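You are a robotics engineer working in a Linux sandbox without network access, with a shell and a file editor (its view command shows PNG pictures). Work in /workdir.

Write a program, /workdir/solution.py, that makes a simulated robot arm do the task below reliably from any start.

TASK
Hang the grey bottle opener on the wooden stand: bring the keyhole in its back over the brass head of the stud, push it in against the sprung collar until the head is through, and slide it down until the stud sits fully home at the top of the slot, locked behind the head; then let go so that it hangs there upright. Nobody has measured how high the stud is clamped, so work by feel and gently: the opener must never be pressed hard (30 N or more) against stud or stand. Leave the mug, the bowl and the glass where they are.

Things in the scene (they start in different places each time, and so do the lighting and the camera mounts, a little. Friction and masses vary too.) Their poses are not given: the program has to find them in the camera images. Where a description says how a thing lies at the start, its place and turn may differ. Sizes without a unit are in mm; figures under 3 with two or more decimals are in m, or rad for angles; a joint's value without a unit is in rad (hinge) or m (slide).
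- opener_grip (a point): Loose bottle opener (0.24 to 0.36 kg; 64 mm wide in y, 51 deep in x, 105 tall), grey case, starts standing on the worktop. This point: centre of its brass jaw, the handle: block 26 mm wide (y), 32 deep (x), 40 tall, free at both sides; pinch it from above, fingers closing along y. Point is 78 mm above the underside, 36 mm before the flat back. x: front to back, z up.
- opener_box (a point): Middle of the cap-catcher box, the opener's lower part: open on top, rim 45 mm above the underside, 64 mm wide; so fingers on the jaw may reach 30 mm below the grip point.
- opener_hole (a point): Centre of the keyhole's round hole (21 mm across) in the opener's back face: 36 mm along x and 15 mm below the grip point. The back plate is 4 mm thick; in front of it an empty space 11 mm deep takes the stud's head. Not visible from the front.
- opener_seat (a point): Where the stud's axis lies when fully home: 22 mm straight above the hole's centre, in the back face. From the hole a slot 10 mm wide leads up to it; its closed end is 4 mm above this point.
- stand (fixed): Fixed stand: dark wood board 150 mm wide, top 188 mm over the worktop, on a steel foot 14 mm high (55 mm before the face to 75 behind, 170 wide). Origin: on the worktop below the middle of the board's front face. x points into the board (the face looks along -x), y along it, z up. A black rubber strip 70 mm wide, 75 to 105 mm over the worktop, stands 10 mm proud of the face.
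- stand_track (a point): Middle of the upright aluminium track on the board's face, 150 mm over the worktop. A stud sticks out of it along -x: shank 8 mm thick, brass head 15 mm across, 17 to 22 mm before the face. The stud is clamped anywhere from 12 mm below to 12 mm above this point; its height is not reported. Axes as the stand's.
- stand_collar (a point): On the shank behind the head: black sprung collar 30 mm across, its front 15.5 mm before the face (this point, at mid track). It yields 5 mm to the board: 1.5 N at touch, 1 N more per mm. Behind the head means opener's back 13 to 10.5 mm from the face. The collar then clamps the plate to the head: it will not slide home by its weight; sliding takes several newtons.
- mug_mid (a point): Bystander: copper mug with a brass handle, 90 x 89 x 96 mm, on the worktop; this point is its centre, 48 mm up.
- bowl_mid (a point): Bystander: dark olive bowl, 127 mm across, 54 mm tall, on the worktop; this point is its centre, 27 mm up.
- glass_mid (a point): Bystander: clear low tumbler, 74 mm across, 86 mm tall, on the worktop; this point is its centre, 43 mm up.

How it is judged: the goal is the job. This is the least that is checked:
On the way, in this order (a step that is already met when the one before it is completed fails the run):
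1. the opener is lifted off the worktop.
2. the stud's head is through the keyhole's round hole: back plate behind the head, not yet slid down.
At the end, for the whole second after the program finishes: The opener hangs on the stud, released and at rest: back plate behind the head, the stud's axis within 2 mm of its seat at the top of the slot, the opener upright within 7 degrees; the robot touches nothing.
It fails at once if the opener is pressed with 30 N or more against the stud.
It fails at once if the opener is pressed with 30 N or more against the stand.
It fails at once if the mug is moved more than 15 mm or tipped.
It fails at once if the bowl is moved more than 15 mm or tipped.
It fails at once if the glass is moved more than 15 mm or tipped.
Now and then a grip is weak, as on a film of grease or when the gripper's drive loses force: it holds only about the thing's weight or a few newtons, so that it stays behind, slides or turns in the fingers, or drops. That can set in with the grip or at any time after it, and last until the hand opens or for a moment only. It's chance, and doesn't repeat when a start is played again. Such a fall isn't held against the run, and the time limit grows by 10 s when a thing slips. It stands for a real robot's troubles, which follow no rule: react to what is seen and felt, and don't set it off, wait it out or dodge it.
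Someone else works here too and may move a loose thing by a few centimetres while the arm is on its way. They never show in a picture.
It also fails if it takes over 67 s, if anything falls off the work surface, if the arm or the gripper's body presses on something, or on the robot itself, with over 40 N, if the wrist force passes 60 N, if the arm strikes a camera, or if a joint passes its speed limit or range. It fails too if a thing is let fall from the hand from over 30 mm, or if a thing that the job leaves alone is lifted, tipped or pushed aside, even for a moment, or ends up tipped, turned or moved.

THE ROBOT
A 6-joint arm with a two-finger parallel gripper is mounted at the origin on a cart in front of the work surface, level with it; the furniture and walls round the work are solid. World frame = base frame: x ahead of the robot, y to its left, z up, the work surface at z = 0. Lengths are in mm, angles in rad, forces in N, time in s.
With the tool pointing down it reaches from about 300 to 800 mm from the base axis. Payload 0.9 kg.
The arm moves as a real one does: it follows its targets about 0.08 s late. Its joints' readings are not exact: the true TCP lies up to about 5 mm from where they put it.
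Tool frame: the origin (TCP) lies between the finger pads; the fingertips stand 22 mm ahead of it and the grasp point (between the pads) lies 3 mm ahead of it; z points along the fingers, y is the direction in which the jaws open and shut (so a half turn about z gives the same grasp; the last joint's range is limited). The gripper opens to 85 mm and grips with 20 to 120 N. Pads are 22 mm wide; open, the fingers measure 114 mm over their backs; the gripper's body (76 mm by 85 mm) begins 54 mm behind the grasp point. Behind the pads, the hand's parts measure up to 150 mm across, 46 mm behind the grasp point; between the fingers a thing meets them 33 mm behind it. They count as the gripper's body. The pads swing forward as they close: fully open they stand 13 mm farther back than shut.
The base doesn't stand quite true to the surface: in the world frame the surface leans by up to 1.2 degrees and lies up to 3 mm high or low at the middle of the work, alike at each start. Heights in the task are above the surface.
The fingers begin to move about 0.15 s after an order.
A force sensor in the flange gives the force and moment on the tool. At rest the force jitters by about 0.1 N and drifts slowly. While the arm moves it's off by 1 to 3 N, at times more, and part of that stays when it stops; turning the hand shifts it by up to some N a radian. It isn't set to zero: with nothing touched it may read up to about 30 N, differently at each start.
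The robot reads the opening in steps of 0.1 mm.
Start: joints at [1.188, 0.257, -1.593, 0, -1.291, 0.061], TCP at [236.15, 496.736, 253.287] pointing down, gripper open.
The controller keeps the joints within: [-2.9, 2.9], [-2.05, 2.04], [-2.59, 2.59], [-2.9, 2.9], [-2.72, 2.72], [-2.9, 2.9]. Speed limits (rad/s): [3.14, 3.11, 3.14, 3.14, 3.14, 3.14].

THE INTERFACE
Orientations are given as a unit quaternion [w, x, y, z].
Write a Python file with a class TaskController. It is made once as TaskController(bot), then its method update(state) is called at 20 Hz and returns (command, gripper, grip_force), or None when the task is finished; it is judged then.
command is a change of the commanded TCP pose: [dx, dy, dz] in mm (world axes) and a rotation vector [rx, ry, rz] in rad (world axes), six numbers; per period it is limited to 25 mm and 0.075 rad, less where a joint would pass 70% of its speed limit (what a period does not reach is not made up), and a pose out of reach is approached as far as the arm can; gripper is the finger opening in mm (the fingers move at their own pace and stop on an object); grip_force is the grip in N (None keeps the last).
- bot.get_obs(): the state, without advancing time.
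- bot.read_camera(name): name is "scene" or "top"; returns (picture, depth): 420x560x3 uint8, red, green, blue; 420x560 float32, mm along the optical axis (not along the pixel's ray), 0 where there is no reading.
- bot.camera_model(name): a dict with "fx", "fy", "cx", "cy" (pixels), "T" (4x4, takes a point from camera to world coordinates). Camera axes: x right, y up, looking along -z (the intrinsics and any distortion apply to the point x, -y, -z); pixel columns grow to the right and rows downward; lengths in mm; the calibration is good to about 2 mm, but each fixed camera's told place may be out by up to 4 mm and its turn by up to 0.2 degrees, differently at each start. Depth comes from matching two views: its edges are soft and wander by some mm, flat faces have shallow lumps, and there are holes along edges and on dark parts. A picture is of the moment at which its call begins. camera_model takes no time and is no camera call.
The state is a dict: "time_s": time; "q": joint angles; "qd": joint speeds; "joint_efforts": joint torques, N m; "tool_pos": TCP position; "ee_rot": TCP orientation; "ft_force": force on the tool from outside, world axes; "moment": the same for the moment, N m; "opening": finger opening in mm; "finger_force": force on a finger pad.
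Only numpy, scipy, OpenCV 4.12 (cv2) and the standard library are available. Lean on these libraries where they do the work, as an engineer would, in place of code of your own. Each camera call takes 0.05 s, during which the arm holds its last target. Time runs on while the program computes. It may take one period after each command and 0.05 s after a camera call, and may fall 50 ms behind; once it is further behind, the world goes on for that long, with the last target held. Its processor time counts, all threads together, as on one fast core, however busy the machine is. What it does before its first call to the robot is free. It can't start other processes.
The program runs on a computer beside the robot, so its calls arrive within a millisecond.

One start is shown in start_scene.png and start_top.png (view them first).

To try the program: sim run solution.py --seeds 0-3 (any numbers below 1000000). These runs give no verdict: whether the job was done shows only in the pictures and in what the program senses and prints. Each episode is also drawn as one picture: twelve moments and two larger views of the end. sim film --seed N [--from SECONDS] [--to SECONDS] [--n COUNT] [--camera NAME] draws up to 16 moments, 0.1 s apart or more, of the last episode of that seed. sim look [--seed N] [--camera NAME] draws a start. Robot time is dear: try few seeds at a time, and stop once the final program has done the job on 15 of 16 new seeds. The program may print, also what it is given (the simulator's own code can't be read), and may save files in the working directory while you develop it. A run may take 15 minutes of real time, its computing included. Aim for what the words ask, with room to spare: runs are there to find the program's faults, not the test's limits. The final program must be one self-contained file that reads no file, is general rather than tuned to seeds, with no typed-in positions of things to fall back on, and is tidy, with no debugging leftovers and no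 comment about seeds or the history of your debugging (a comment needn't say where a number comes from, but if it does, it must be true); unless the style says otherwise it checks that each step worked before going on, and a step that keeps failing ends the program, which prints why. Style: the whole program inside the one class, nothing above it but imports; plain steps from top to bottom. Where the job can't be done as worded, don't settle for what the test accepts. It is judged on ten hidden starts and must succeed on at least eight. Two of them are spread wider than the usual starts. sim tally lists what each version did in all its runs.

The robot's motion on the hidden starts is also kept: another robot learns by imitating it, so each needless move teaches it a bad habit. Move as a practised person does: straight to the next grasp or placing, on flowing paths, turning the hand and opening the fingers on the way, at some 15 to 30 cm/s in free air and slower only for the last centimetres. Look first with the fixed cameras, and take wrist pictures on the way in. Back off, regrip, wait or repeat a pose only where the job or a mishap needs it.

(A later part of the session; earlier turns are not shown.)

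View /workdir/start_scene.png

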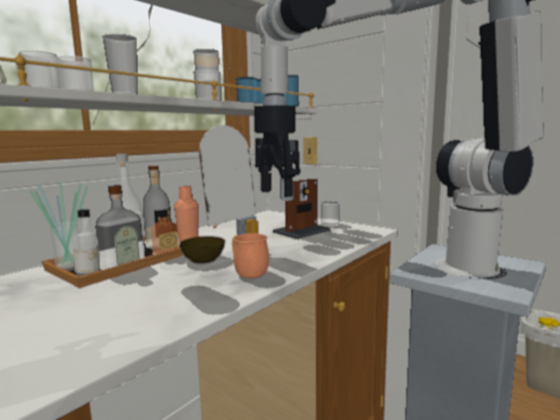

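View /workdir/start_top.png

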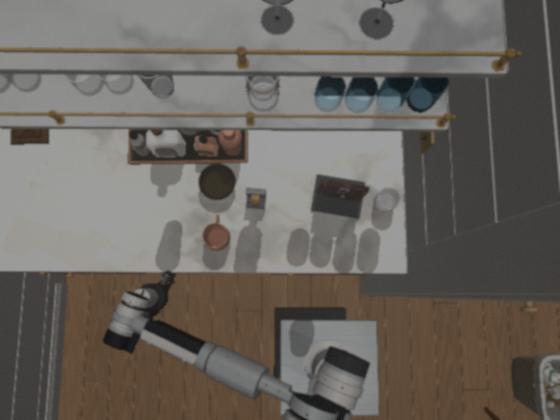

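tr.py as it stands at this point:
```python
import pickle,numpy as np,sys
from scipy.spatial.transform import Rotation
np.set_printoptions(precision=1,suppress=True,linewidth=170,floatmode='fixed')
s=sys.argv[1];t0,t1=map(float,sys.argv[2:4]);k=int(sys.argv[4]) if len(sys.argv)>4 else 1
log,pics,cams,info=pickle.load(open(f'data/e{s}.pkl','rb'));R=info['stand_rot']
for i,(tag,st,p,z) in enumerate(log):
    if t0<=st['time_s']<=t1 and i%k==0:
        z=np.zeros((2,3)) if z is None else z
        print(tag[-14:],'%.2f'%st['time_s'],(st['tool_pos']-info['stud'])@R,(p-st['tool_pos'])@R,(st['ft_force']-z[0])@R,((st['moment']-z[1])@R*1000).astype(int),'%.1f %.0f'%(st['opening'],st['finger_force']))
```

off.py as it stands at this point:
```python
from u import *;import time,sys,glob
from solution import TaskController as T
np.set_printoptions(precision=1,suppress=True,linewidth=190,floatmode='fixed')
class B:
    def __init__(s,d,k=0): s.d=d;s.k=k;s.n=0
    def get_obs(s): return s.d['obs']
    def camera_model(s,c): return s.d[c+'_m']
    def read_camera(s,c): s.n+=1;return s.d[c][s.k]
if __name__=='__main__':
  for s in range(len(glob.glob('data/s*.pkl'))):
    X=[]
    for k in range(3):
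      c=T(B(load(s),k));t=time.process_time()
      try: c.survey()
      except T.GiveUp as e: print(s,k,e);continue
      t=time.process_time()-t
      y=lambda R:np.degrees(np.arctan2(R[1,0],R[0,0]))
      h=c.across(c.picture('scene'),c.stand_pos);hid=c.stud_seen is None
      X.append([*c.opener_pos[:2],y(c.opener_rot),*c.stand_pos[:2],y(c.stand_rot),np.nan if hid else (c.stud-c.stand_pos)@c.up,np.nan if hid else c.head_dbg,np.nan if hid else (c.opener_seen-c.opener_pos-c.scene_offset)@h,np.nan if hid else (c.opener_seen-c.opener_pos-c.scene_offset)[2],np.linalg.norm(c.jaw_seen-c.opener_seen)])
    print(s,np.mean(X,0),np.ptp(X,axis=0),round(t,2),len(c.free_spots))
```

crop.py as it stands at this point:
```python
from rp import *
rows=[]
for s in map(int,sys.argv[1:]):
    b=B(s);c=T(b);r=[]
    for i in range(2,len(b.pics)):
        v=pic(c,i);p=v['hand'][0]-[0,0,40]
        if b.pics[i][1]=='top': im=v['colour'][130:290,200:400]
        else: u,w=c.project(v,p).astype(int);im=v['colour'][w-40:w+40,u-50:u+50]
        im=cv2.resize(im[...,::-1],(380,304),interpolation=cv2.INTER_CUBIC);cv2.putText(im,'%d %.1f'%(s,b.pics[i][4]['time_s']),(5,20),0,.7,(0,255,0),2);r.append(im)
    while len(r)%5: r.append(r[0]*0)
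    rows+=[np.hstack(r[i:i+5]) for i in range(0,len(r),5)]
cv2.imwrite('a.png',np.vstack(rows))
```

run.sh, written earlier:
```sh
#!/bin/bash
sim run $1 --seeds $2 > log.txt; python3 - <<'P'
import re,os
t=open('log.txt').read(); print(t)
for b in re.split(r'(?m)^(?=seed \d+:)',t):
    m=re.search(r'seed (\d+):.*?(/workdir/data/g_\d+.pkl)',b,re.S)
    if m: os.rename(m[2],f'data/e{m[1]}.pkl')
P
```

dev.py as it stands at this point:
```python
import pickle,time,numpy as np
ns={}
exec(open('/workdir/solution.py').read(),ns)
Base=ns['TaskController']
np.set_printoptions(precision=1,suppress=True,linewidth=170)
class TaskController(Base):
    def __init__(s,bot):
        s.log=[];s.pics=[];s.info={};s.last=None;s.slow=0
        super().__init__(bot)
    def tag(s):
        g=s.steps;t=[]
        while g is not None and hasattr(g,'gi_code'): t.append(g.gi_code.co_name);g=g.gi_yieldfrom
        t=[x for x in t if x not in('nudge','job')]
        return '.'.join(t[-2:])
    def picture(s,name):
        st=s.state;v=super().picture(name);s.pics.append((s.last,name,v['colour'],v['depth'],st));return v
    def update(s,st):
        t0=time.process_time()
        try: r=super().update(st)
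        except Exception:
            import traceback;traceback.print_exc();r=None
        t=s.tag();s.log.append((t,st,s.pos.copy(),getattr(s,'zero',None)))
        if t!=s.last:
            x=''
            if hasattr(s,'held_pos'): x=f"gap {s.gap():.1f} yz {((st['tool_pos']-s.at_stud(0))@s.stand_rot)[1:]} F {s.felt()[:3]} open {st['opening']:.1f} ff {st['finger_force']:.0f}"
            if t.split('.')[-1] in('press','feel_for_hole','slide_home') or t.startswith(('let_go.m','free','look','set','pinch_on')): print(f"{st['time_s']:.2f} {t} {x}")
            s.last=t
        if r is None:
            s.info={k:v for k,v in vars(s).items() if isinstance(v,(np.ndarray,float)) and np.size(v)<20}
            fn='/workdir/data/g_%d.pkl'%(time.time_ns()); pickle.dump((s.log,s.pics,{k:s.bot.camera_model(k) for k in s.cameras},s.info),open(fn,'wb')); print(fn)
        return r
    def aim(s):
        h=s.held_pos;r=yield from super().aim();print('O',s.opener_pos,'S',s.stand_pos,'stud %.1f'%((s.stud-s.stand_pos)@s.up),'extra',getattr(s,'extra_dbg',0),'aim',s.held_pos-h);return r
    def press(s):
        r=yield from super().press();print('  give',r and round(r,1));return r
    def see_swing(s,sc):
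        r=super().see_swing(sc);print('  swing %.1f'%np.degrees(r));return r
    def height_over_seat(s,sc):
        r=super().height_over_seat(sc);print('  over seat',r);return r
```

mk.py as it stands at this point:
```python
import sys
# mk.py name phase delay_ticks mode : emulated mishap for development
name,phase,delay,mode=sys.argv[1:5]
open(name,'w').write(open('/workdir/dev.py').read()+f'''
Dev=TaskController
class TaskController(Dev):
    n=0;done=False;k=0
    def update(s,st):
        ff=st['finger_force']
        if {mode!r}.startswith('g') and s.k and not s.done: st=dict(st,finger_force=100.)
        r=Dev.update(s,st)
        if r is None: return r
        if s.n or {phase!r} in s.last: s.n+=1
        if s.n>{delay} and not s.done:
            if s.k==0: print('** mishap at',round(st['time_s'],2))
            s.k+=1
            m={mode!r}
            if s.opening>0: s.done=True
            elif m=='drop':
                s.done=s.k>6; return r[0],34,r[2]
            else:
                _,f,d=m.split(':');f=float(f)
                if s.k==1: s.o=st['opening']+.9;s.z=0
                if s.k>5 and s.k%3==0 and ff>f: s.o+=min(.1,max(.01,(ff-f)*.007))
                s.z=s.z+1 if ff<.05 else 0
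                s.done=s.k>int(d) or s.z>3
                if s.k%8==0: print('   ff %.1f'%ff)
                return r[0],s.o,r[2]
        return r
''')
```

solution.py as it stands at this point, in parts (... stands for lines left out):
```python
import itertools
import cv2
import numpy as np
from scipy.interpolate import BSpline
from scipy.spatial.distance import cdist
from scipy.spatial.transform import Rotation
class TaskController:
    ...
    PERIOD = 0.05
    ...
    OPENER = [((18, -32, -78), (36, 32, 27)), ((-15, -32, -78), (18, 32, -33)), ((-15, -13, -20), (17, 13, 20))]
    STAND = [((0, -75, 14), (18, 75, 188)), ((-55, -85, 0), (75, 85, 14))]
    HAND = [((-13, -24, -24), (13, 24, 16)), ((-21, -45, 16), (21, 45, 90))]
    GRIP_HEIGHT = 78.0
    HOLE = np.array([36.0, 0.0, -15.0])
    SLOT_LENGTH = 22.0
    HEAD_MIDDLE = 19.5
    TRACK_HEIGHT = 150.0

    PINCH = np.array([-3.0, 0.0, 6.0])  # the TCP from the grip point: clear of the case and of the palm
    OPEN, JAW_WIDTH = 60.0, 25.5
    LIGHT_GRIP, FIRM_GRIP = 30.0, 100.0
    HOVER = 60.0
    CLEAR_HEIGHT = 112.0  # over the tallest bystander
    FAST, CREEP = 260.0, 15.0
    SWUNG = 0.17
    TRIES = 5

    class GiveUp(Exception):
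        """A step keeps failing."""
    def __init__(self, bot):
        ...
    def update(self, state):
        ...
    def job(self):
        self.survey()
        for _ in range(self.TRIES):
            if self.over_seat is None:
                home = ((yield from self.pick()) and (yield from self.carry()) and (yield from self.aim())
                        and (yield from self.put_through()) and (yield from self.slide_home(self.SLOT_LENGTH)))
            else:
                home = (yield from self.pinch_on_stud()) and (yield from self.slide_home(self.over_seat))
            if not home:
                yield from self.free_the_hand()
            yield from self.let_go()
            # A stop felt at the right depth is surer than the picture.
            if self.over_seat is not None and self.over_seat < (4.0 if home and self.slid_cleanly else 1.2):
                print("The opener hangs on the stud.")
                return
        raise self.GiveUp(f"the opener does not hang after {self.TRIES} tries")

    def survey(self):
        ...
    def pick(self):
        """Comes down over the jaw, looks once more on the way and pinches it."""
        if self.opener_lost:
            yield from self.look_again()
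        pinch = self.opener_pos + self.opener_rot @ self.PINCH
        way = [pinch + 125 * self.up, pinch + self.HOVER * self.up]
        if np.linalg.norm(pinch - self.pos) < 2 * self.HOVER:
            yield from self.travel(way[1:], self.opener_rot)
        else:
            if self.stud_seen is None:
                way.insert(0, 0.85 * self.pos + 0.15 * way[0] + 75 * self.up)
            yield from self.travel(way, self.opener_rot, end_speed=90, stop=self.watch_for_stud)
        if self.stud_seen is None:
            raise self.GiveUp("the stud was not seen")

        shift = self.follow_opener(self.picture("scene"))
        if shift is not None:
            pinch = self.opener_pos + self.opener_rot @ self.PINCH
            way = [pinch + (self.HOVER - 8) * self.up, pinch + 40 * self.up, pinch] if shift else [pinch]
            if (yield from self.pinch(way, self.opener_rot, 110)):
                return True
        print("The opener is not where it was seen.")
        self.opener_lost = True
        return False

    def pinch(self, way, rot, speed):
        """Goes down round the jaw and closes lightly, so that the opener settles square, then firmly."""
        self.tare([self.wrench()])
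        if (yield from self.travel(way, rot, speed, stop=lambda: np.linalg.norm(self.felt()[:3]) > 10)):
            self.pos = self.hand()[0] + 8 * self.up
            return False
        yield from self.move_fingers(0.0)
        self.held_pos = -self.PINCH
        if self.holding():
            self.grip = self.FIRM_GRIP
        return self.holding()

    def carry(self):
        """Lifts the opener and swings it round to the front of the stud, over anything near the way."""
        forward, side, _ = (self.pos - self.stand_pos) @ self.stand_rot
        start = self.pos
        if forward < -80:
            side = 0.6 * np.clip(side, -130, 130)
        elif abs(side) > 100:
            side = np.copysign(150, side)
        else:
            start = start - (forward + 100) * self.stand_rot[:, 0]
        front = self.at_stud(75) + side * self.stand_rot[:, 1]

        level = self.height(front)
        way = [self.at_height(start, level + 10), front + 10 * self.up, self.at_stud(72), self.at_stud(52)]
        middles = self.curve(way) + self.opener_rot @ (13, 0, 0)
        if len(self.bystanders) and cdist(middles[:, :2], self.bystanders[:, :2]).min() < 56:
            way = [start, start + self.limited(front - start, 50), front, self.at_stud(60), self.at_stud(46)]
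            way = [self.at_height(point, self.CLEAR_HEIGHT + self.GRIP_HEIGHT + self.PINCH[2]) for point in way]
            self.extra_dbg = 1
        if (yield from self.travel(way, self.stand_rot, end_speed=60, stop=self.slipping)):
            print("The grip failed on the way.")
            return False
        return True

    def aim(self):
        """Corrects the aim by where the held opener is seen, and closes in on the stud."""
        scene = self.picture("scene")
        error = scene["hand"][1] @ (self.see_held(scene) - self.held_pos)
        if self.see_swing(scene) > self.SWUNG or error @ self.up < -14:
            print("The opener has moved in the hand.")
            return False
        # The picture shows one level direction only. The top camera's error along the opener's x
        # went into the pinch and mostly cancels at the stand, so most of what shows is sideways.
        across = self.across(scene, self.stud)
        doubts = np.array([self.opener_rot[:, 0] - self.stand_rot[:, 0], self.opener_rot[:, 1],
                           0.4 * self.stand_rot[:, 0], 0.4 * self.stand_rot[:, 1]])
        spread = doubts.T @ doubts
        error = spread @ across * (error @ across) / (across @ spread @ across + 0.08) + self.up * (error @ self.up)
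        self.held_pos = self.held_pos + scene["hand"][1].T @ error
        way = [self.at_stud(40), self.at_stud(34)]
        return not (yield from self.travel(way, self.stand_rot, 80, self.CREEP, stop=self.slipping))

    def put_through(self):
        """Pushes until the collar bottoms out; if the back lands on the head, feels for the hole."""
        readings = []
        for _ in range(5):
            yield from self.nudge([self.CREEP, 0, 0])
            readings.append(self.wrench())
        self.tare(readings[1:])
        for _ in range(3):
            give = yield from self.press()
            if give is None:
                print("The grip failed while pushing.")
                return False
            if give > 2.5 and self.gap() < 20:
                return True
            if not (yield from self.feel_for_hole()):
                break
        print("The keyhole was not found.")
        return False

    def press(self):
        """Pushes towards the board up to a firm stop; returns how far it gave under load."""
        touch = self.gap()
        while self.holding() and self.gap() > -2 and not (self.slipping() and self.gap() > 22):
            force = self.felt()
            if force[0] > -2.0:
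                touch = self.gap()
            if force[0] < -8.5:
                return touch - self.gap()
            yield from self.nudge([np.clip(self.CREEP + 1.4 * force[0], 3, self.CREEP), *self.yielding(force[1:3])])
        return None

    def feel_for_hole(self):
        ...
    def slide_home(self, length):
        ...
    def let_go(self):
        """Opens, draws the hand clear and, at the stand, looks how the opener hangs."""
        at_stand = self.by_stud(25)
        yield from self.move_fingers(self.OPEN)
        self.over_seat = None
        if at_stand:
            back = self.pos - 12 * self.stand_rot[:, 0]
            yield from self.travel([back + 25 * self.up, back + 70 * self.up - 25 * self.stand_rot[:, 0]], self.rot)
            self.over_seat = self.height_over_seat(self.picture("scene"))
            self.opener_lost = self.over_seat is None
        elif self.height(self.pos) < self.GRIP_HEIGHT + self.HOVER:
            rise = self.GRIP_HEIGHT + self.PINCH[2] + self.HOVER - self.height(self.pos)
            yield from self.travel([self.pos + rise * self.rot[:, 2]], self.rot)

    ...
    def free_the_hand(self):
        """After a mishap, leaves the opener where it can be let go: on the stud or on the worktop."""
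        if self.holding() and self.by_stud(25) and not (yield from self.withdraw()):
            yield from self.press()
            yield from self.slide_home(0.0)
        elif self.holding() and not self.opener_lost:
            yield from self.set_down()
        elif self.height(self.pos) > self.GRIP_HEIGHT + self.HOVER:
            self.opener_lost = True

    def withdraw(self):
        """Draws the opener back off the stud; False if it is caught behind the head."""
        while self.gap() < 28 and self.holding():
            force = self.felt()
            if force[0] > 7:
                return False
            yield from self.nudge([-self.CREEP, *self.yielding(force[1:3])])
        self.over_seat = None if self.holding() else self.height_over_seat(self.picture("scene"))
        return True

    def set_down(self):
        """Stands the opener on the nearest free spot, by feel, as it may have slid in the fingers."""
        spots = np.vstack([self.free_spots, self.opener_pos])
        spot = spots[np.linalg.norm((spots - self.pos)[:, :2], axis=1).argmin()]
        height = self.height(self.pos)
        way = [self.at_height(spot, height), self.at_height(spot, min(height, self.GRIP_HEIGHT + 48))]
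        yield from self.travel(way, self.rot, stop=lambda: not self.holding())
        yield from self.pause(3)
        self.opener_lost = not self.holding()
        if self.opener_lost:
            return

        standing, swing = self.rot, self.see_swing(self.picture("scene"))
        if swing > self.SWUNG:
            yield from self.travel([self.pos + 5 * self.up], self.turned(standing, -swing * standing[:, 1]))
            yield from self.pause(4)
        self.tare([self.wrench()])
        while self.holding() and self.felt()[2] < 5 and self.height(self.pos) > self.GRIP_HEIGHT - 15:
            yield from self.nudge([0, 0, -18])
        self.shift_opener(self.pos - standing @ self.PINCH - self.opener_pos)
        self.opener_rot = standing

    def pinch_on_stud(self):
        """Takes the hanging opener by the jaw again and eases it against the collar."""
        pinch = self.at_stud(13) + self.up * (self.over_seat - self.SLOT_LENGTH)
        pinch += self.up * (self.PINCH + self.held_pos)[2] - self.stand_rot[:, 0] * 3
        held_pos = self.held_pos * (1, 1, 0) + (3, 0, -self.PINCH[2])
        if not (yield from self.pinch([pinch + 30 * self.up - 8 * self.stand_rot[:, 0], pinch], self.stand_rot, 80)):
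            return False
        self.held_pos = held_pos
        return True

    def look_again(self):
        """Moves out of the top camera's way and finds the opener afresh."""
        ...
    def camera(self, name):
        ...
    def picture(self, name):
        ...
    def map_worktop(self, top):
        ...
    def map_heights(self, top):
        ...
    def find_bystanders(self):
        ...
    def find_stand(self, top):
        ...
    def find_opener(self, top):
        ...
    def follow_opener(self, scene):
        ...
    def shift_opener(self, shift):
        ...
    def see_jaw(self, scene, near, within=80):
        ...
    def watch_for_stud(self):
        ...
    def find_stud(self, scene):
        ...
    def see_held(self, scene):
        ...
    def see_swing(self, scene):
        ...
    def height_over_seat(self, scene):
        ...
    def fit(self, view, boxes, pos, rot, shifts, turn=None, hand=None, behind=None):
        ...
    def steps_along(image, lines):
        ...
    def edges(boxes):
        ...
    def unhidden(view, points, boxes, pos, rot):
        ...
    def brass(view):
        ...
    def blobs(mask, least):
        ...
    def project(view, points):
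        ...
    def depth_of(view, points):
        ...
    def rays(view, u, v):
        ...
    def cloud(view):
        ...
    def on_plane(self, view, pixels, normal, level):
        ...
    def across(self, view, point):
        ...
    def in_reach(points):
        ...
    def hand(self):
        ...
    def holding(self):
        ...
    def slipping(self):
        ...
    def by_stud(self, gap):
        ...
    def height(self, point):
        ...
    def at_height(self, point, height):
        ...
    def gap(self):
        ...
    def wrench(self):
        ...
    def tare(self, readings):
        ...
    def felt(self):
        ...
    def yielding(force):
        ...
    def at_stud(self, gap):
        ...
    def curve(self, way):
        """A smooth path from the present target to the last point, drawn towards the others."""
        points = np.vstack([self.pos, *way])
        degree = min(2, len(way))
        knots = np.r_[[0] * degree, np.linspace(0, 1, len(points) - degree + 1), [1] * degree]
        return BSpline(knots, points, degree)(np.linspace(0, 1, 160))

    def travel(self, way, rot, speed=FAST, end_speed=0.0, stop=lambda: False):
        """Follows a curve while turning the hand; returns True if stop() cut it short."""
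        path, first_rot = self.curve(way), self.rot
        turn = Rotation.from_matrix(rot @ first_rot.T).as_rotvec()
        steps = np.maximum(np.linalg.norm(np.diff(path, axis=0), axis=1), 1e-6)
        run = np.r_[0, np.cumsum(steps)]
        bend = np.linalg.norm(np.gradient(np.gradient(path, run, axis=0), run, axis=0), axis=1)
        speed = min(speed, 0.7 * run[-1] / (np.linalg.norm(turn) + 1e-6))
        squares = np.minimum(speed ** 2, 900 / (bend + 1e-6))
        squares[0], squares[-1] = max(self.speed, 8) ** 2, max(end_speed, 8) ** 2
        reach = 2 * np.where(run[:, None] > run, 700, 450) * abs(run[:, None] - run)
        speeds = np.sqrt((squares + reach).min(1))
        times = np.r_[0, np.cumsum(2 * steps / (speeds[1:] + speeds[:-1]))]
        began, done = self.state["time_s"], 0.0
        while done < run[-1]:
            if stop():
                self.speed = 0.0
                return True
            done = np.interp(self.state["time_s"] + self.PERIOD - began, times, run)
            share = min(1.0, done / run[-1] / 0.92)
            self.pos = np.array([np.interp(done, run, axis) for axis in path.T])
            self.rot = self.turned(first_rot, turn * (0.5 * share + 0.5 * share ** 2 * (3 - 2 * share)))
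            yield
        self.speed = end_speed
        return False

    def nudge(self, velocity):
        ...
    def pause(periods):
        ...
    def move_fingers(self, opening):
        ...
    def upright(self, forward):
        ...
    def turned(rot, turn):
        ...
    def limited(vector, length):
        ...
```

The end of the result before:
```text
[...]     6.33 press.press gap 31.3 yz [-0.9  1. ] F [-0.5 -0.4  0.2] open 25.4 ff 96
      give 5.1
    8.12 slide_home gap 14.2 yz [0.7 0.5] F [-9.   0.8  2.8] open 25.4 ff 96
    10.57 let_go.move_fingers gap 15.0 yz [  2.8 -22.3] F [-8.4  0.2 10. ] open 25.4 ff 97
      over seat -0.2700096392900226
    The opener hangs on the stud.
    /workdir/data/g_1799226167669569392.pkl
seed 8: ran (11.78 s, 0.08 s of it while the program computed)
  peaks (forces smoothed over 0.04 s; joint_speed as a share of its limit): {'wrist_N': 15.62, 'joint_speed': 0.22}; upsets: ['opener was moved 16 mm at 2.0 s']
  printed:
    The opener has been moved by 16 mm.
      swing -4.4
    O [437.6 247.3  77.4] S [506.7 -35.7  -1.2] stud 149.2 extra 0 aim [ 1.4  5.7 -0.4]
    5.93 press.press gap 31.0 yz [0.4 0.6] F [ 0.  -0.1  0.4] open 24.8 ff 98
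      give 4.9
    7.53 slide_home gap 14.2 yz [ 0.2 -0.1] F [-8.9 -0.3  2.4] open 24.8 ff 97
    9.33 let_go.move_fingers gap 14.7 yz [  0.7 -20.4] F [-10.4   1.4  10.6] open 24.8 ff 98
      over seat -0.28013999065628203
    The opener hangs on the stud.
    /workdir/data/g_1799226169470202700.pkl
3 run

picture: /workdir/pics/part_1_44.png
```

```bash
cd /workdir; python3 tr.py 44 5.2 6.6 1; python3 - <<'E'
from off import *
T_=[]
for s in(0,14,44):
    c=T(B(load(s)));c.survey();top=c.picture('top')
    g=np.mgrid[20:-200:-.4,110:-110:-.4].transpose(1,2,0)
    P=c.stand_pos+np.dstack([g,g[...,:1]*0+86])@c.stand_rot.T
    im=cv2.remap(top['colour'][...,::-1].copy(),c.project(top,P).astype('f4'),None,cv2.INTER_CUBIC)
    for x in(85,100,120): cv2.line(im,(0,int((x+20)/.4)),(200,int((x+20)/.4)),(0,0,255));cv2.putText(im,str(x),(0,int((x+20)/.4)),0,.5,(0,0,255))
    cv2.rectangle(im,(195,int(54/.4)),(355,int(105/.4)),(0,255,0))
    T_.append(im)
cv2.imwrite('a.png',np.hstack(T_))
E
```

View /workdir/a.png

View /workdir/pics/part_1_44.png

```text
carry.travel 5.20 [-89.8  75.4  53.9] [  6.6 -31.3  -1.3] [ 1.0  0.4 -2.5] [ -2  42 -30] 25.0 98
carry.travel 5.25 [-88.5  62.8  53.8] [  7.1 -28.8  -1.3] [ 1.6 -0.3 -1.9] [ -4  36 -49] 25.0 98
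carry.travel 5.30 [-86.9  50.8  53.7] [  7.5 -26.0  -1.1] [ 0.8  0.6 -2.3] [-40   4 -19] 25.0 98
carry.travel 5.35 [-85.3  39.9  53.5] [  8.0 -23.0  -1.0] [ 1.0 -0.2 -2.6] [-58  53 -21] 25.0 98
carry.travel 5.40 [-83.5  30.2  53.4] [  8.6 -19.9  -0.8] [-0.3  0.1 -2.9] [-35  21 -14] 25.0 98
carry.travel 5.45 [-81.6  21.8  53.3] [  9.3 -16.8  -0.8] [ 0.7 -0.2 -3.7] [-52  47 -21] 25.0 98
carry.travel 5.50 [-79.3  14.6  53.3] [ 10.1 -13.2  -0.8] [ 0.2 -0.7 -3.0] [-30  62 -18] 25.0 98
carry.travel 5.55 [-76.3   8.5  53.4] [10.4 -8.5 -0.8] [ 0.3 -0.9 -2.2] [-44  34 -39] 25.0 98
carry.travel 5.60 [-72.7   3.9  53.4] [ 7.2 -3.9 -0.9] [ 0.4 -1.9 -2.1] [-89  41 -17] 25.0 98
aim.travel 5.65 [-69.1   1.2  53.3] [ 4.0 -1.7 -4.4] [ 1.3 -0.7 -2.5] [-45 -91 -25] 25.0 98
aim.travel 5.75 [-66.7  -0.1  52.5] [ 2.1 -0.9 -7.6] [ 0.4  0.7 -1.9] [ 24  40 -41] 25.0 98
aim.travel 5.80 [-65.6  -0.8  51.6] [  1.6  -0.8 -10.6] [-0.3 -0.1 -1.3] [36 72 -8] 25.0 98
aim.travel 5.85 [-63.8  -1.9  49.6] [  0.4  -0.2 -12.5] [ 1.5 -0.0 -1.5] [ 14   1 -16] 25.0 98
aim.travel 5.90 [-62.6  -2.7  46.2] [ -0.0   0.1 -12.9] [ 1.2 -0.5 -1.5] [  1  -5 -24] 25.0 98
aim.travel 5.95 [-62.2  -3.0  41.7] [  0.5  -0.2 -12.3] [ 1.5  0.7 -2.3] [ -4   0 -35] 25.0 98
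aim.travel 6.00 [-62.0  -3.1  37.0] [  1.5  -0.5 -11.3] [ 0.5  0.2 -2.2] [ 55  38 -18] 25.0 98
aim.travel 6.05 [-61.5  -3.5  32.5] [ 2.6 -0.6 -9.9] [ 1.1  0.3 -2.1] [ 44  45 -30] 25.0 98
aim.travel 6.10 [-60.6  -3.9  28.3] [ 3.4 -0.4 -7.4] [ 0.7  0.4 -2.2] [ 14  43 -13] 25.0 98
aim.travel 6.15 [-59.4  -4.2  24.7] [ 3.3 -0.1 -4.1] [ 0.7 -0.4 -3.2] [-14  -3 -23] 25.0 98
put_through 6.20 [-58.5  -4.1  21.7] [ 3.2 -0.3 -1.0] [ 0.7 -0.2 -3.0] [-12 -10  -8] 25.0 98
put_through 6.25 [-58.1  -3.5  19.7] [ 3.5 -0.9  1.0] [ 0.3 -0.5 -3.4] [ 9 15  5] 25.0 98
put_through 6.30 [-57.8  -3.0  18.9] [ 3.9 -1.4  1.8] [ 0.1 -0.4 -2.6] [ 51  67 -16] 25.0 98
put_through 6.35 [-56.8  -3.0  19.2] [ 3.7 -1.3  1.5] [ 0.2 -0.7 -2.7] [ 34  38 -19] 25.0 98
put_through 6.40 [-55.4  -3.3  19.9] [ 3.1 -1.1  0.8] [ 0.3 -0.7 -2.3] [  5  18 -24] 25.0 98
press.press 6.45 [-54.2  -3.6  20.5] [ 2.6 -0.8  0.2] [0.3 0.4 0.0] [-16 -20   4] 25.0 98
press.press 6.50 [-53.0  -3.8  20.9] [ 2.2 -0.6 -0.2] [-0.1  0.2  0.1] [ -6 -10   1] 25.0 98
press.press 6.55 [-52.1  -3.9  21.0] [ 2.0 -0.5 -0.4] [0.5 0.4 0.2] [-19 -13  -3] 25.0 98
press.press 6.60 [-51.2  -4.0  21.1] [ 1.9 -0.4 -0.4] [ 0.3  0.2 -0.3] [-16 -10 -19] 25.0 98
```

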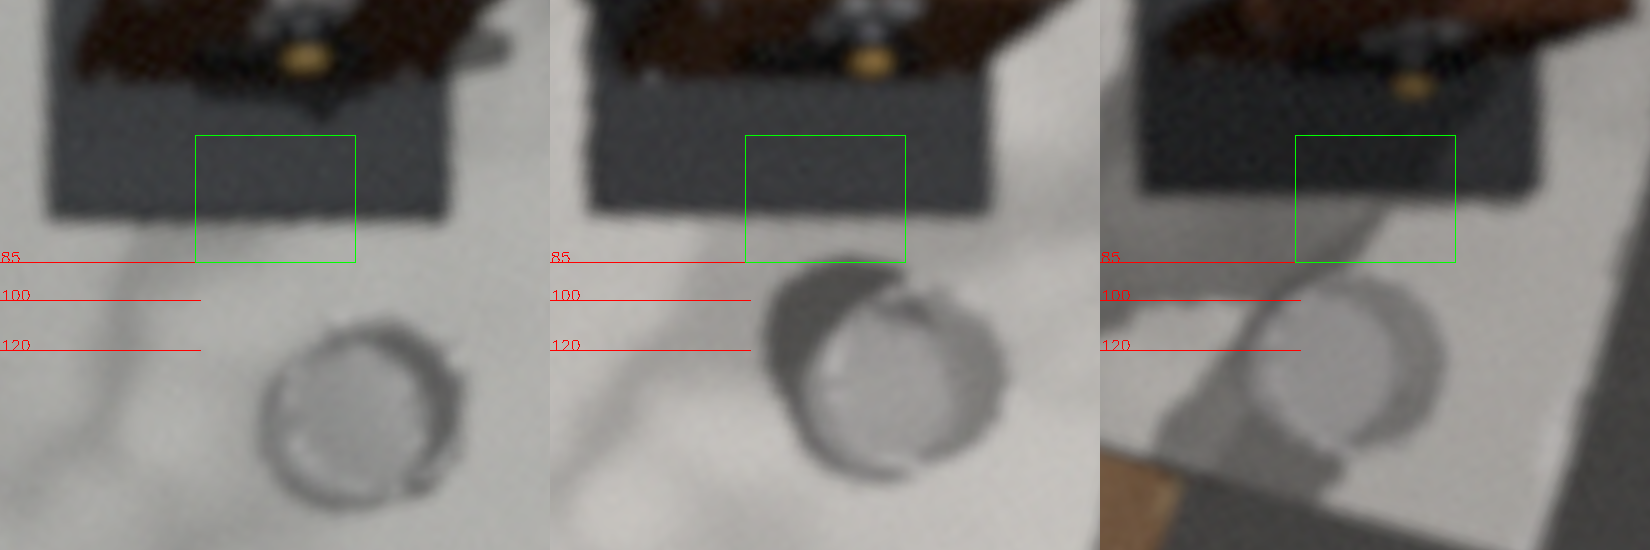

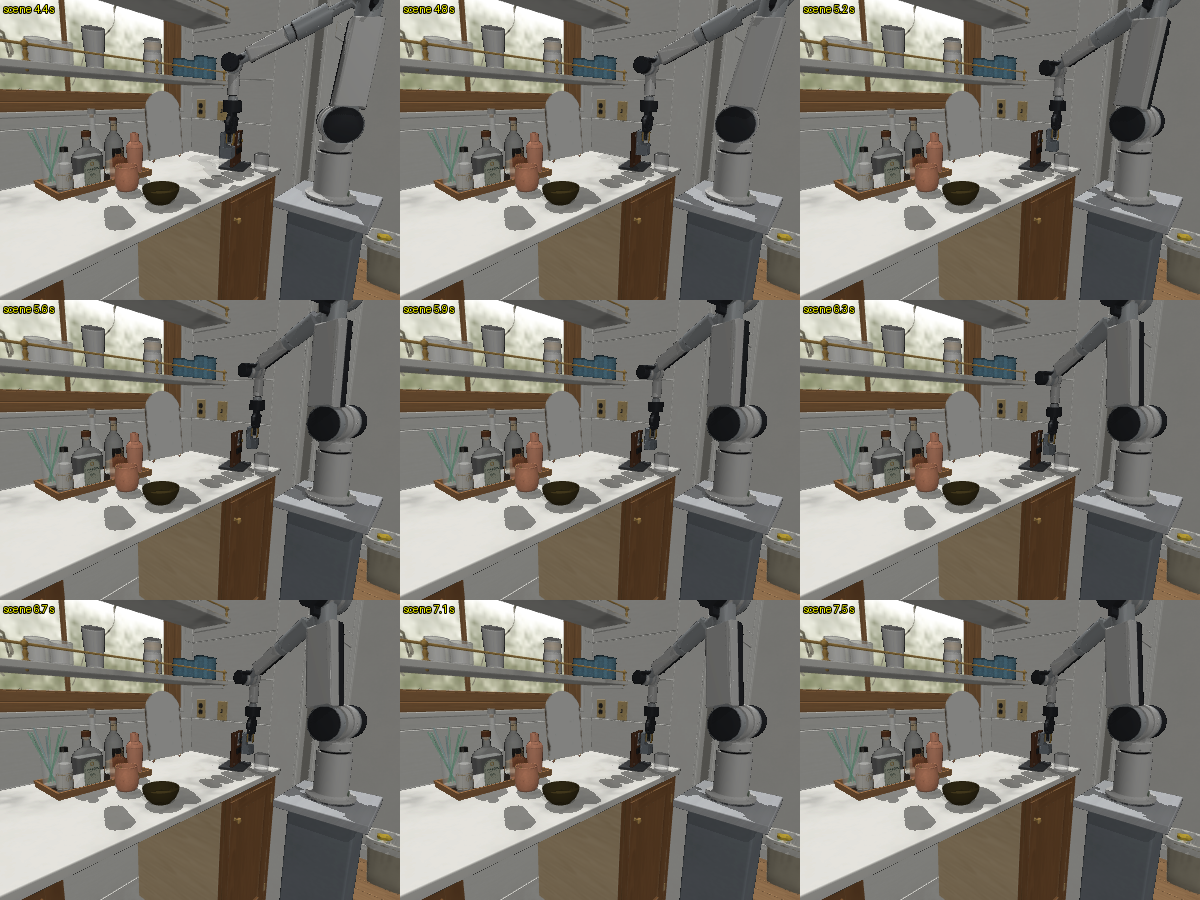

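```bash
cd /workdir; python3 - <<'E'
exec(open('ed.py').read())
R("""        middles = self.curve(way) + self.opener_rot @ (13, 0, 0)
        if len(self.bystanders) and cdist(middles[:, :2], self.bystanders[:, :2]).min() < 56:
            way = [start, start + self.limited(front - start, 50), front, self.at_stud(60), self.at_stud(46)]
            way = [self.at_height(point, self.CLEAR_HEIGHT + self.GRIP_HEIGHT + self.PINCH[2]) for point in way]
            self.extra_dbg = 1
""","""        self.from_above = self.passes_bystander(way)
        if self.from_above:
            way = [start, start + self.limited(front - start, 50), front, self.at_stud(60), self.at_stud(44)]
            way = [self.at_height(point, self.CLEAR_HEIGHT) for point in way]
""")
R("CLEAR_HEIGHT = 112.0  # over the tallest bystander","CLEAR_HEIGHT = 196.0  # of the TCP, for the opener to pass over the tallest bystander")
R("""        way = [self.at_stud(40), self.at_stud(34)]
""","""        way = [self.at_stud(42), self.at_stud(34)]
        if self.from_above:
            way = [self.at_height(self.at_stud(29), self.CLEAR_HEIGHT), self.at_stud(29)]
""")
R("""            yield from self.nudge([self.CREEP, 0, 0])
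""","""            yield from self.nudge([0 if self.from_above else self.CREEP, 0, 0])
""")
R("""    def travel(""","""    def passes_bystander(self, way):
        \"\"\"Whether the held opener would come near one of the other things on this curve, at any height.\"\"\"
        middles = self.curve(way) + 13 * self.rot[:, 0]
        return bool(np.any(cdist(middles[:, :2], self.bystanders[:, :2]) < 56))

    def travel(""")
R("""        way = [self.at_height(spot, height), self.at_height(spot, min(height, self.GRIP_HEIGHT + 48))]
""","""        way = [self.at_height(spot, height), self.at_height(spot, min(height, self.GRIP_HEIGHT + 48))]
        if height > self.GRIP_HEIGHT + 48 and self.passes_bystander(way):
            corners = [self.pos, self.pos, spot, spot]
            way = [self.at_height(corner, self.CLEAR_HEIGHT + 15) for corner in corners] + way[1:]
""")
R("""        spots = np.vstack([self.free_spots, self.opener_pos])
        spot = spots[np.linalg.norm((spots - self.pos)[:, :2], axis=1).argmin()]
""","""        spots = np.vstack([self.free_spots, self.opener_pos + self.opener_rot @ self.PINCH])
        spot = spots[np.linalg.norm((spots - self.pos)[:, :2], axis=1).argmin()]
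""")
W()
E
sed -i "s/getattr(s,'extra_dbg',0)/s.from_above/" dev.py
python3 mk.py m1.py carry 14 f:15:999; python3 mk.py m2.py carry 2 g:3.0:999;python3 mk.py m3.py slide_home -1 g:3.5:999; sed -i 's/if s.n>-1 and/if s.n>0 and/; s/if s.n or .slide_home. in/if s.n or "press" in/; s/st\[.opening.\]+.9/st["opening"]+1.0/' m3.py
./run.sh m1.py 2 | grep -v drawn;./run.sh m2.py 12 | grep -v drawn; ./run.sh m3.py 15 | grep -v drawn; python3 crop.py 2 12 15
```

View /workdir/a.png

```text
seed 2: ran (19.38 s, 0.08 s of it while the program computed)
  peaks (forces smoothed over 0.04 s; joint_speed as a share of its limit): {'wrist_N': 20.66, 'joint_speed': 0.18}; upsets: ['opener was moved 19 mm at 1.9 s']
  printed:
    The opener has been moved by 18 mm.
    ** mishap at 4.33
    The grip failed on the way.
    4.58 set_down.travel gap 71.0 yz [92.1  9.8] F [-0.8 -0.2 -2.4] open 25.8 ff 17
       ff 17.5
       ff 14.6
    5.13 set_down.pause gap 75.1 yz [ 69.7 -34.3] F [-0.5 -0.8 -3. ] open 25.8 ff 15
      swing 4.9
    5.28 free_the_hand.set_down gap 74.9 yz [ 69.7 -36.3] F [0. 0. 0.] open 25.8 ff 14
       ff 14.0
       ff 14.0
       ff 14.0
       ff 14.0
       ff 14.0
    7.43 let_go.move_fingers gap 74.9 yz [ 69.3 -72.3] F [-6.   0.6 25.3] open 25.8 ff 17
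      swing 7.2
    O [436.9  -5.3  75.3] S [538.1 -89.3  -1.4] stud 143.7 extra False aim [-0.2 -2.   0. ]
    11.63 press.press gap 31.1 yz [0.  0.7] F [-0.2  0.3  0.1] open 25.0 ff 98
      give 0.7
    12.83 put_through.feel_for_hole gap 17.8 yz [ 0.8 -0.5] F [-9.1 -0.   2.6] open 25.0 ff 98
    13.73 press.press gap 16.6 yz [-4.3  0.8] F [0.  0.2 0.4] open 25.0 ff 98
      give 4.9
    14.93 slide_home gap 6.4 yz [-5.2  0.2] F [-8.5  0.1  1.6] open 25.0 ff 98
    16.93 let_go.move_fingers gap 6.5 yz [ -5.7 -21.5] F [-10.3  -0.4  12.9] open 25.0 ff 99
      over seat -0.8372507431698644
    The opener hangs on the stud.
    /workdir/data/g_1799226241725964081.pkl
1 run

seed 12: ran (10.42 s, 0.07 s of it while the program computed)
  peaks (forces smoothed over 0.04 s; joint_speed as a share of its limit): {'wrist_N': 15.9, 'joint_speed': 0.23}
  printed:
    ** mishap at 3.77
       ff 34.5
       ff 23.0
       ff 16.1
       ff 8.5
      swing -2.2
    O [375.7 357.9  76.9] S [457.4  80.1  -1.4] stud 155.8 extra False aim [ 1.6  5.2 -0.3]
       ff 0.7
    5.97 press.press gap 31.0 yz [0.4 1. ] F [ 0.2  0.4 -0.1] open 26.7 ff 100
      give None
    The grip failed while pushing.
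    6.08 set_down.travel gap 29.6 yz [0.5 0.9] F [ 0.3  0.1 -0.2] open 26.7 ff 0
    6.22 set_down.pause gap 27.7 yz [-2.3  0.6] F [-1.1  0.6 -0.6] open 20.9 ff 0
    6.38 let_go.move_fingers gap 25.5 yz [-8.5  0.6] F [ 0.5 -0.3 -0.2] open 0.4 ff 0
      over seat None
    7.62 look_again.travel gap 64.7 yz [-8.8 68.8] F [-0.  -0.4 -0.4] open 60.0 ff 0
    Giving up: no opener was seen standing on the worktop
    /workdir/data/g_1799226257344553412.pkl
1 run

seed 15: ran (12.44 s, 0.09 s of it while the program computed)
  peaks (forces smoothed over 0.04 s; joint_speed as a share of its limit): {'wrist_N': 16.34, 'joint_speed': 0.17}
  printed:
      swing -3.2
    O [475.6 165.6  77.5] S [559.1 -13.5  -0.6] stud 155.6 extra False aim [-0.8  4.6 -1.1]
    5.54 press.press gap 31.2 yz [0.6 0.7] F [0.1 0.2 0.2] open 25.1 ff 97
    ** mishap at 5.54
       ff 35.6
       ff 24.9
       ff 17.8
       ff 1.7
       ff 1.7
       ff 2.0
       ff 3.9
      give 11.8
    8.54 slide_home gap -1.7 yz [-0.9  1.5] F [-9.1  0.4  1.4] open 26.9 ff 100
       ff 5.3
       ff 5.9
       ff 4.8
       ff 4.4
    9.99 let_go.move_fingers gap -1.6 yz [ -1.2 -15.4] F [-9.5  0.  11.2] open 27.0 ff 100
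      over seat 0.5855948707198229
    The opener hangs on the stud.
    /workdir/data/g_1799226273823308889.pkl
1 run
```

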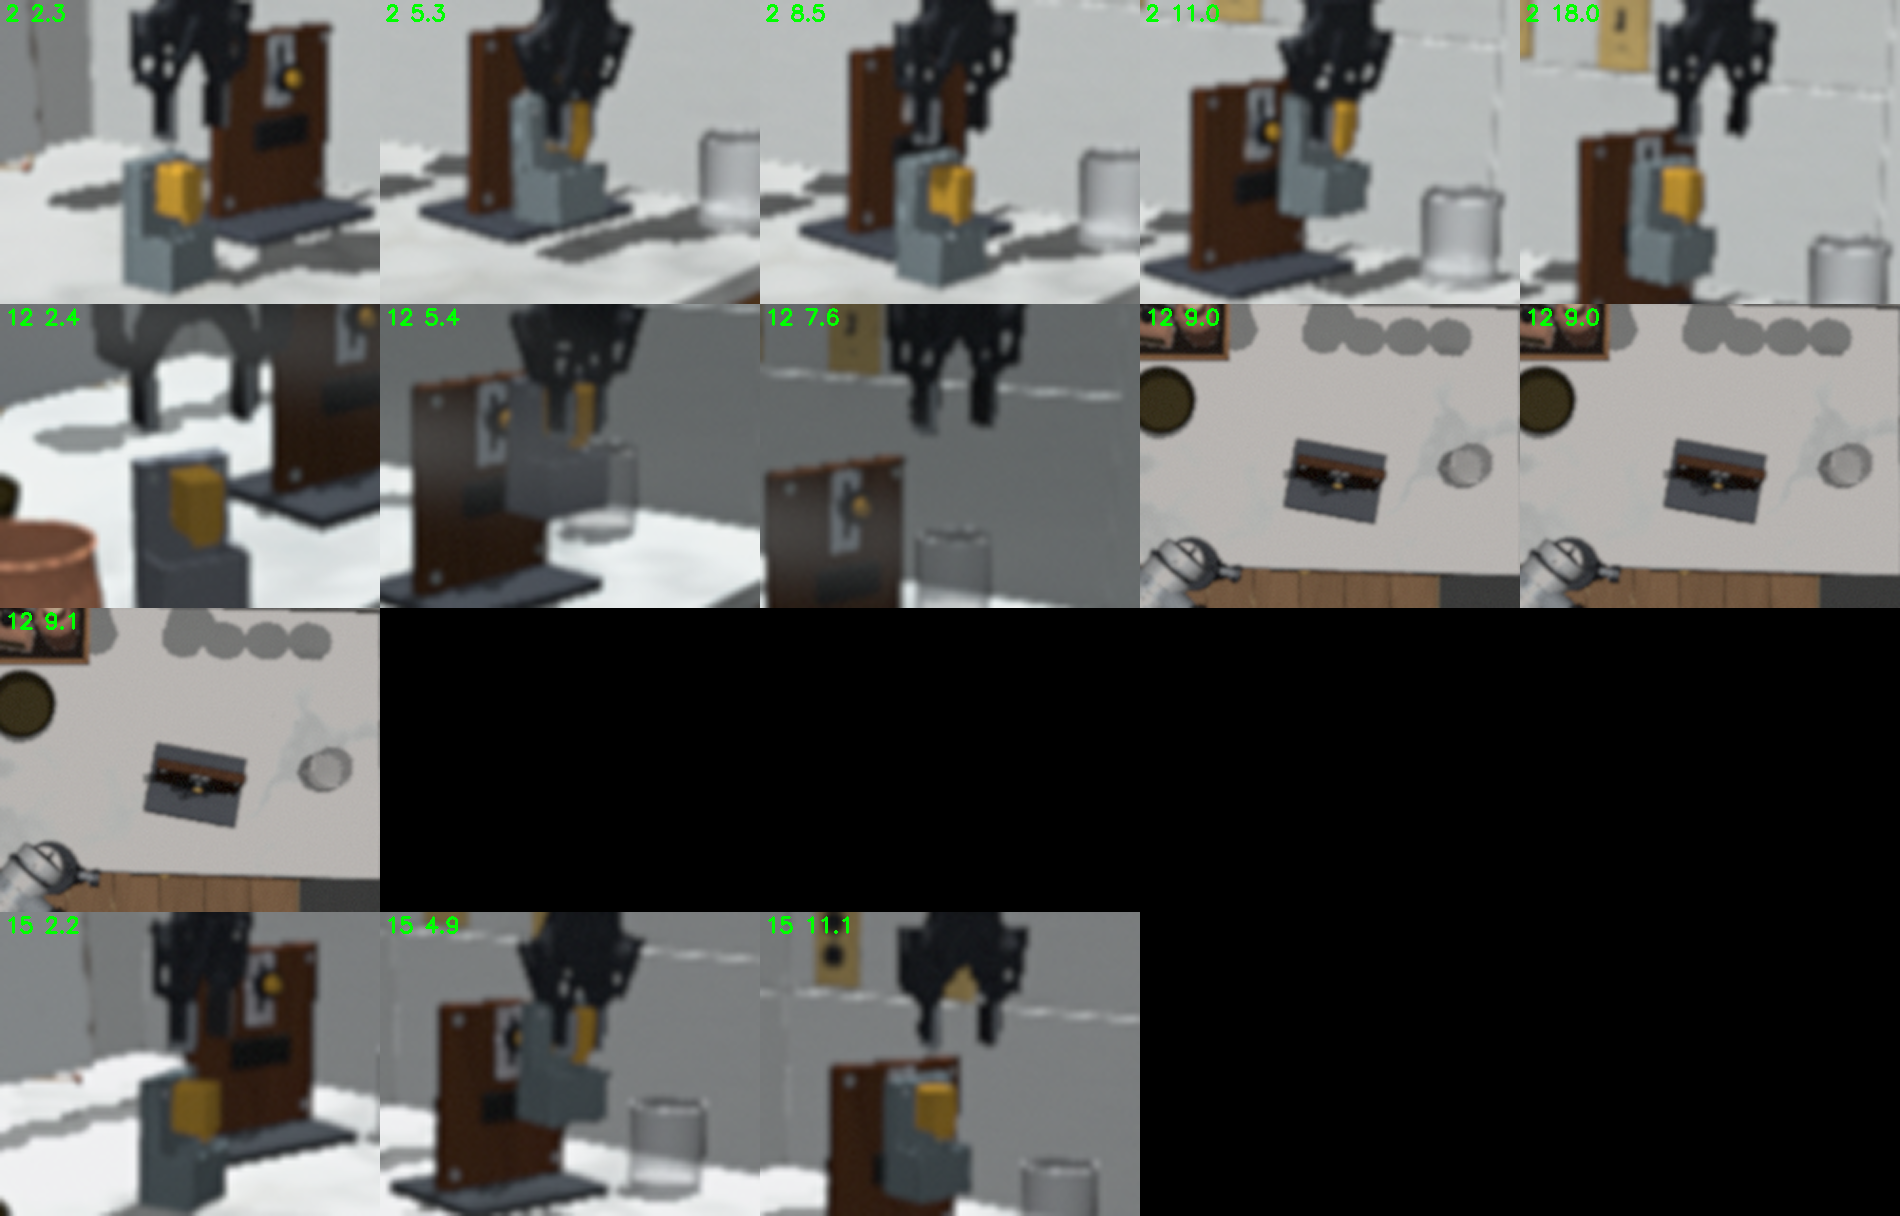

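```bash
cd /workdir; python3 - <<'E'
exec(open('ed.py').read())
R("self.gap() > -2 and","self.gap() > -8 and")
R("""        self.over_seat = None if self.holding() else self.height_over_seat(self.picture("scene"))
""","")
R("elif self.holding() and not self.opener_lost:","elif self.holding():")
F("by_stud",'''
    def by_stud(self):
        """Whether the hand is close in front of the stud."""
        forward, side, rise = (self.hand()[0] - self.stud) @ self.stand_rot
        return -65 < forward < 0 and abs(side) < 30 and abs(rise) < 80
''')
s=s.replace("by_stud(25)","by_stud()")
R("""        self.held_pos = -self.PINCH
        if self.holding():
            self.grip = self.FIRM_GRIP
        return""","        return")
R("closes lightly, so that the opener settles square, then firmly.","closes lightly, so that the opener settles square between the pads.")
R("""self.opener_rot, 110)):
                return True""","""self.opener_rot, 110)):
                self.held_pos, self.grip = -self.PINCH, self.FIRM_GRIP
                return True""")
F("pinch_on_stud",'''
    def pinch_on_stud(self):
        """Takes the hanging opener by the jaw again, straight in from where the hand drew back to."""
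        forward, _, rise = (self.at_stud(16) - self.pos) @ self.stand_rot
        pinch = self.pos + self.stand_rot @ (forward, 0, rise + self.over_seat - self.SLOT_LENGTH + 2)
        return (yield from self.pinch([pinch + self.stand_rot @ (-6, 0, 35), pinch], self.stand_rot, 80))
''')
R("""        way = [self.at_height(spot, height), self.at_height(spot, min(height, self.GRIP_HEIGHT + 48))]
        if height > self.GRIP_HEIGHT + 48 and self.passes_bystander(way):
            corners = [self.pos, self.pos, spot, spot]
            way = [self.at_height(corner, self.CLEAR_HEIGHT + 15) for corner in corners] + way[1:]
        yield from self.travel(way, self.rot, stop=lambda: not self.holding())
""","""        low = min(height, self.GRIP_HEIGHT + 48)
        way = [spot]
        if height > low and abs((self.pos - self.stand_pos) @ self.stand_rot[:, 1]) < 130:
            way.insert(0, spot - self.stand_rot[:, 0] * max(0, (spot - self.stand_pos) @ self.stand_rot[:, 0] + 110))
        if height > low and self.passes_bystander(way):
            way, height = [self.pos, self.pos, *way, spot], self.CLEAR_HEIGHT + 15
        way = [self.at_height(point, height) for point in way] + [self.at_height(spot, low)]
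        yield from self.travel(way, self.rot, stop=lambda: not self.holding())
""")
W()
E
cat > mo.py <<'E'
import sys
name,body=sys.argv[1:3]
open(name,'w').write(open('/workdir/dev.py').read()+'\nDev=TaskController\nclass TaskController(Dev):\n'+body+'\n')
E
python3 mo.py m1.py "    def see_held(s,sc): return Dev.see_held(s,sc)+np.array([0,0,6.5])"
python3 mo.py m2.py "    def aim(s):
        s.stud=s.stud+9*s.stand_rot[:,1]
        return (yield from Dev.aim(s))"
python3 mo.py m3.py "    first=True
    def slide_home(s,l):
        if s.first:
            s.first=False
            for _ in range(16): yield from s.nudge([-1,0,-15])
            s.slid_cleanly=False
            return True
        return (yield from Dev.slide_home(s,l))"
python3 mk.py m4.py carry 2 drop
python3 mo.py m5.py "    first=True
    def slide_home(s,l):
        if s.first:
            s.first=False
            for _ in range(12): yield from s.nudge([-1,0,-15])
            return False
        return (yield from Dev.slide_home(s,l))"
for p in "1 4" "2 6" "3 10" "4 5" "5 15"; do set -- $p; ./run.sh m$1.py $2 | grep -v -e drawn -e pkl -e '^$' -e '1 run'; done
```

```text
seed 4: ran (14.72 s, 0.07 s of it while the program computed)
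  peaks (forces smoothed over 0.04 s; joint_speed as a share of its limit): {'wrist_N': 16.74, 'joint_speed': 0.19}
  printed:
      swing -0.8
    O [404.1 190.7  76.6] S [622.8 -10.9   1. ] stud 157.5 extra False aim [ 1.6 -3.8  6. ]
    5.58 press.press gap 30.8 yz [0.7 0.8] F [ 0.1  0.2 -0. ] open 24.8 ff 98
      give 0.2
    6.62 put_through.feel_for_hole gap 19.2 yz [ 0.1 -0.4] F [-8.8 -0.1  2.4] open 24.8 ff 98
    9.43 press.press gap 17.9 yz [-2.5  5.5] F [-0.3  0.1  0.6] open 24.8 ff 98
      give 5.2
    10.53 slide_home gap 8.5 yz [-2.1  5.4] F [-8.8  0.8  2.8] open 24.8 ff 98
    12.28 let_go.move_fingers gap 8.9 yz [ -2.4 -14.4] F [-9.3 -0.5 10.2] open 24.8 ff 98
      over seat 0.817639652807028
    The opener hangs on the stud.
seed 6: ran (13.44 s, 0.09 s of it while the program computed)
  peaks (forces smoothed over 0.04 s; joint_speed as a share of its limit): {'wrist_N': 15.67, 'joint_speed': 0.28}
  printed:
      swing 1.3
    O [443.8 280.6  77. ] S [543.9  58.7   0.2] stud 155.9 extra False aim [0.5 1.1 1.7]
    5.89 press.press gap 30.6 yz [0.4 0.8] F [ 0.7 -0.3 -0.2] open 25.0 ff 98
      give 0.4
    6.74 put_through.feel_for_hole gap 22.6 yz [ 0.5 -0.5] F [-8.5  0.8  1.8] open 25.0 ff 98
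    7.84 press.press gap 21.3 yz [-6.1  0.7] F [0.7 0.7 0.2] open 25.0 ff 98
      give 5.2
    9.09 slide_home gap 11.4 yz [-7.1  0.2] F [-9.   0.8  1.9] open 25.0 ff 98
    10.99 let_go.move_fingers gap 11.6 yz [ -7.8 -20.6] F [-10.   -1.5  11.9] open 25.0 ff 99
      over seat 0.48775453692596676
    The opener hangs on the stud.
seed 10: ran (11.07 s, 0.07 s of it while the program computed)
  peaks (forces smoothed over 0.04 s; joint_speed as a share of its limit): {'wrist_N': 14.45, 'joint_speed': 0.16}
  printed:
      swing 3.5
    O [516.3 182.2  78.2] S [ 612.6 -100.6   -0.5] stud 154.6 extra True aim [-2.2  4.7 -2.1]
    6.12 press.press gap 28.5 yz [0.6 0.7] F [-0.1 -0.1  0.1] open 25.0 ff 97
      give 5.3
    7.83 slide_home gap 11.5 yz [0.2 0.1] F [-9.  -0.3  1.5] open 25.0 ff 97
    8.62 let_go.move_fingers gap 11.5 yz [ 0.5 -8.7] F [-11.7   0.1   2.7] open 25.0 ff 97
      over seat 0.3101499627591479
    The opener hangs on the stud.
seed 5: ran (20.23 s, 0.08 s of it while the program computed)
  peaks (forces smoothed over 0.04 s; joint_speed as a share of its limit): {'wrist_N': 25.62, 'joint_speed': 0.19}
  printed:
    ** mishap at 3.23
    The grip failed on the way.
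    3.43 let_go.move_fingers gap 116.3 yz [324.2 -67.7] F [-1.3 -0.4  0. ] open 30.8 ff 0
    The opener has been moved by 9 mm.
    The grip failed on the way.
    5.98 set_down.travel gap 122.5 yz [318.1 -75.6] F [-1.4 -0.5 -1.9] open 25.8 ff 8
    6.03 set_down.pause gap 122.4 yz [318.1 -68.1] F [-0.3 -1.4 -1. ] open 25.8 ff 6
      swing 1.4
    6.18 free_the_hand.set_down gap 120.3 yz [319.7 -59.3] F [0. 0. 0.] open 25.8 ff 6
    8.63 let_go.move_fingers gap 119.3 yz [ 318.4 -101.9] F [ 0.   0.2 12.6] open 26.0 ff 11
      swing 0.3
    O [427.3 287.1  77.5] S [528.  -53.   -0.9] stud 149.3 extra False aim [-0.   1.  -1.8]
    13.53 press.press gap 31.3 yz [0.5 0.6] F [-0.   0.1 -0. ] open 25.0 ff 98
      give 4.9
    15.48 slide_home gap 8.1 yz [0.1 0.2] F [-8.5  0.6  1.8] open 25.0 ff 98
    17.78 let_go.move_fingers gap 8.1 yz [ -1.8 -23.2] F [-9.5 -1.4 12.7] open 25.0 ff 99
      over seat -0.8956932202163299
    The opener hangs on the stud.
seed 15: ran (14.83 s, 0.08 s of it while the program computed)
  peaks (forces smoothed over 0.04 s; joint_speed as a share of its limit): {'wrist_N': 16.33, 'joint_speed': 0.17}
  printed:
      swing 3.9
    O [475.6 165.6  77.5] S [559.1 -13.5  -0.6] stud 155.5 extra False aim [ 0.3 -1.6 -3.1]
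    5.48 press.press gap 31.3 yz [0.5 0.6] F [-0.1  0.1  0.3] open 24.7 ff 103
      give 0.2
    6.43 put_through.feel_for_hole gap 20.7 yz [-0.  -0.1] F [-9.1  1.3  3.4] open 24.7 ff 103
    8.73 press.press gap 19.1 yz [-10.3   6. ] F [ 0.5  0.6 -0.1] open 24.7 ff 103
      give 4.5
    9.78 slide_home gap 9.3 yz [-8.9  5.4] F [-8.7  1.   3. ] open 24.7 ff 103
    10.38 free_the_hand.withdraw gap 9.9 yz [-9.1 -0.4] F [-14.5   0.1   6.3] open 24.7 ff 103
    10.93 press.press gap 11.9 yz [-8.8 -2.4] F [ 8.5  0.2 -3.9] open 24.7 ff 102
      give 1.3
    11.78 slide_home.slide_home gap 10.4 yz [-8.2 -2.7] F [-8.6 -1.6  3.2] open 24.7 ff 103
    12.38 let_go.move_fingers gap 10.5 yz [-8.3 -4.5] F [-12.1   0.   10.4] open 24.7 ff 104
      over seat 0.5547735754288994
    The opener hangs on the stud.
```

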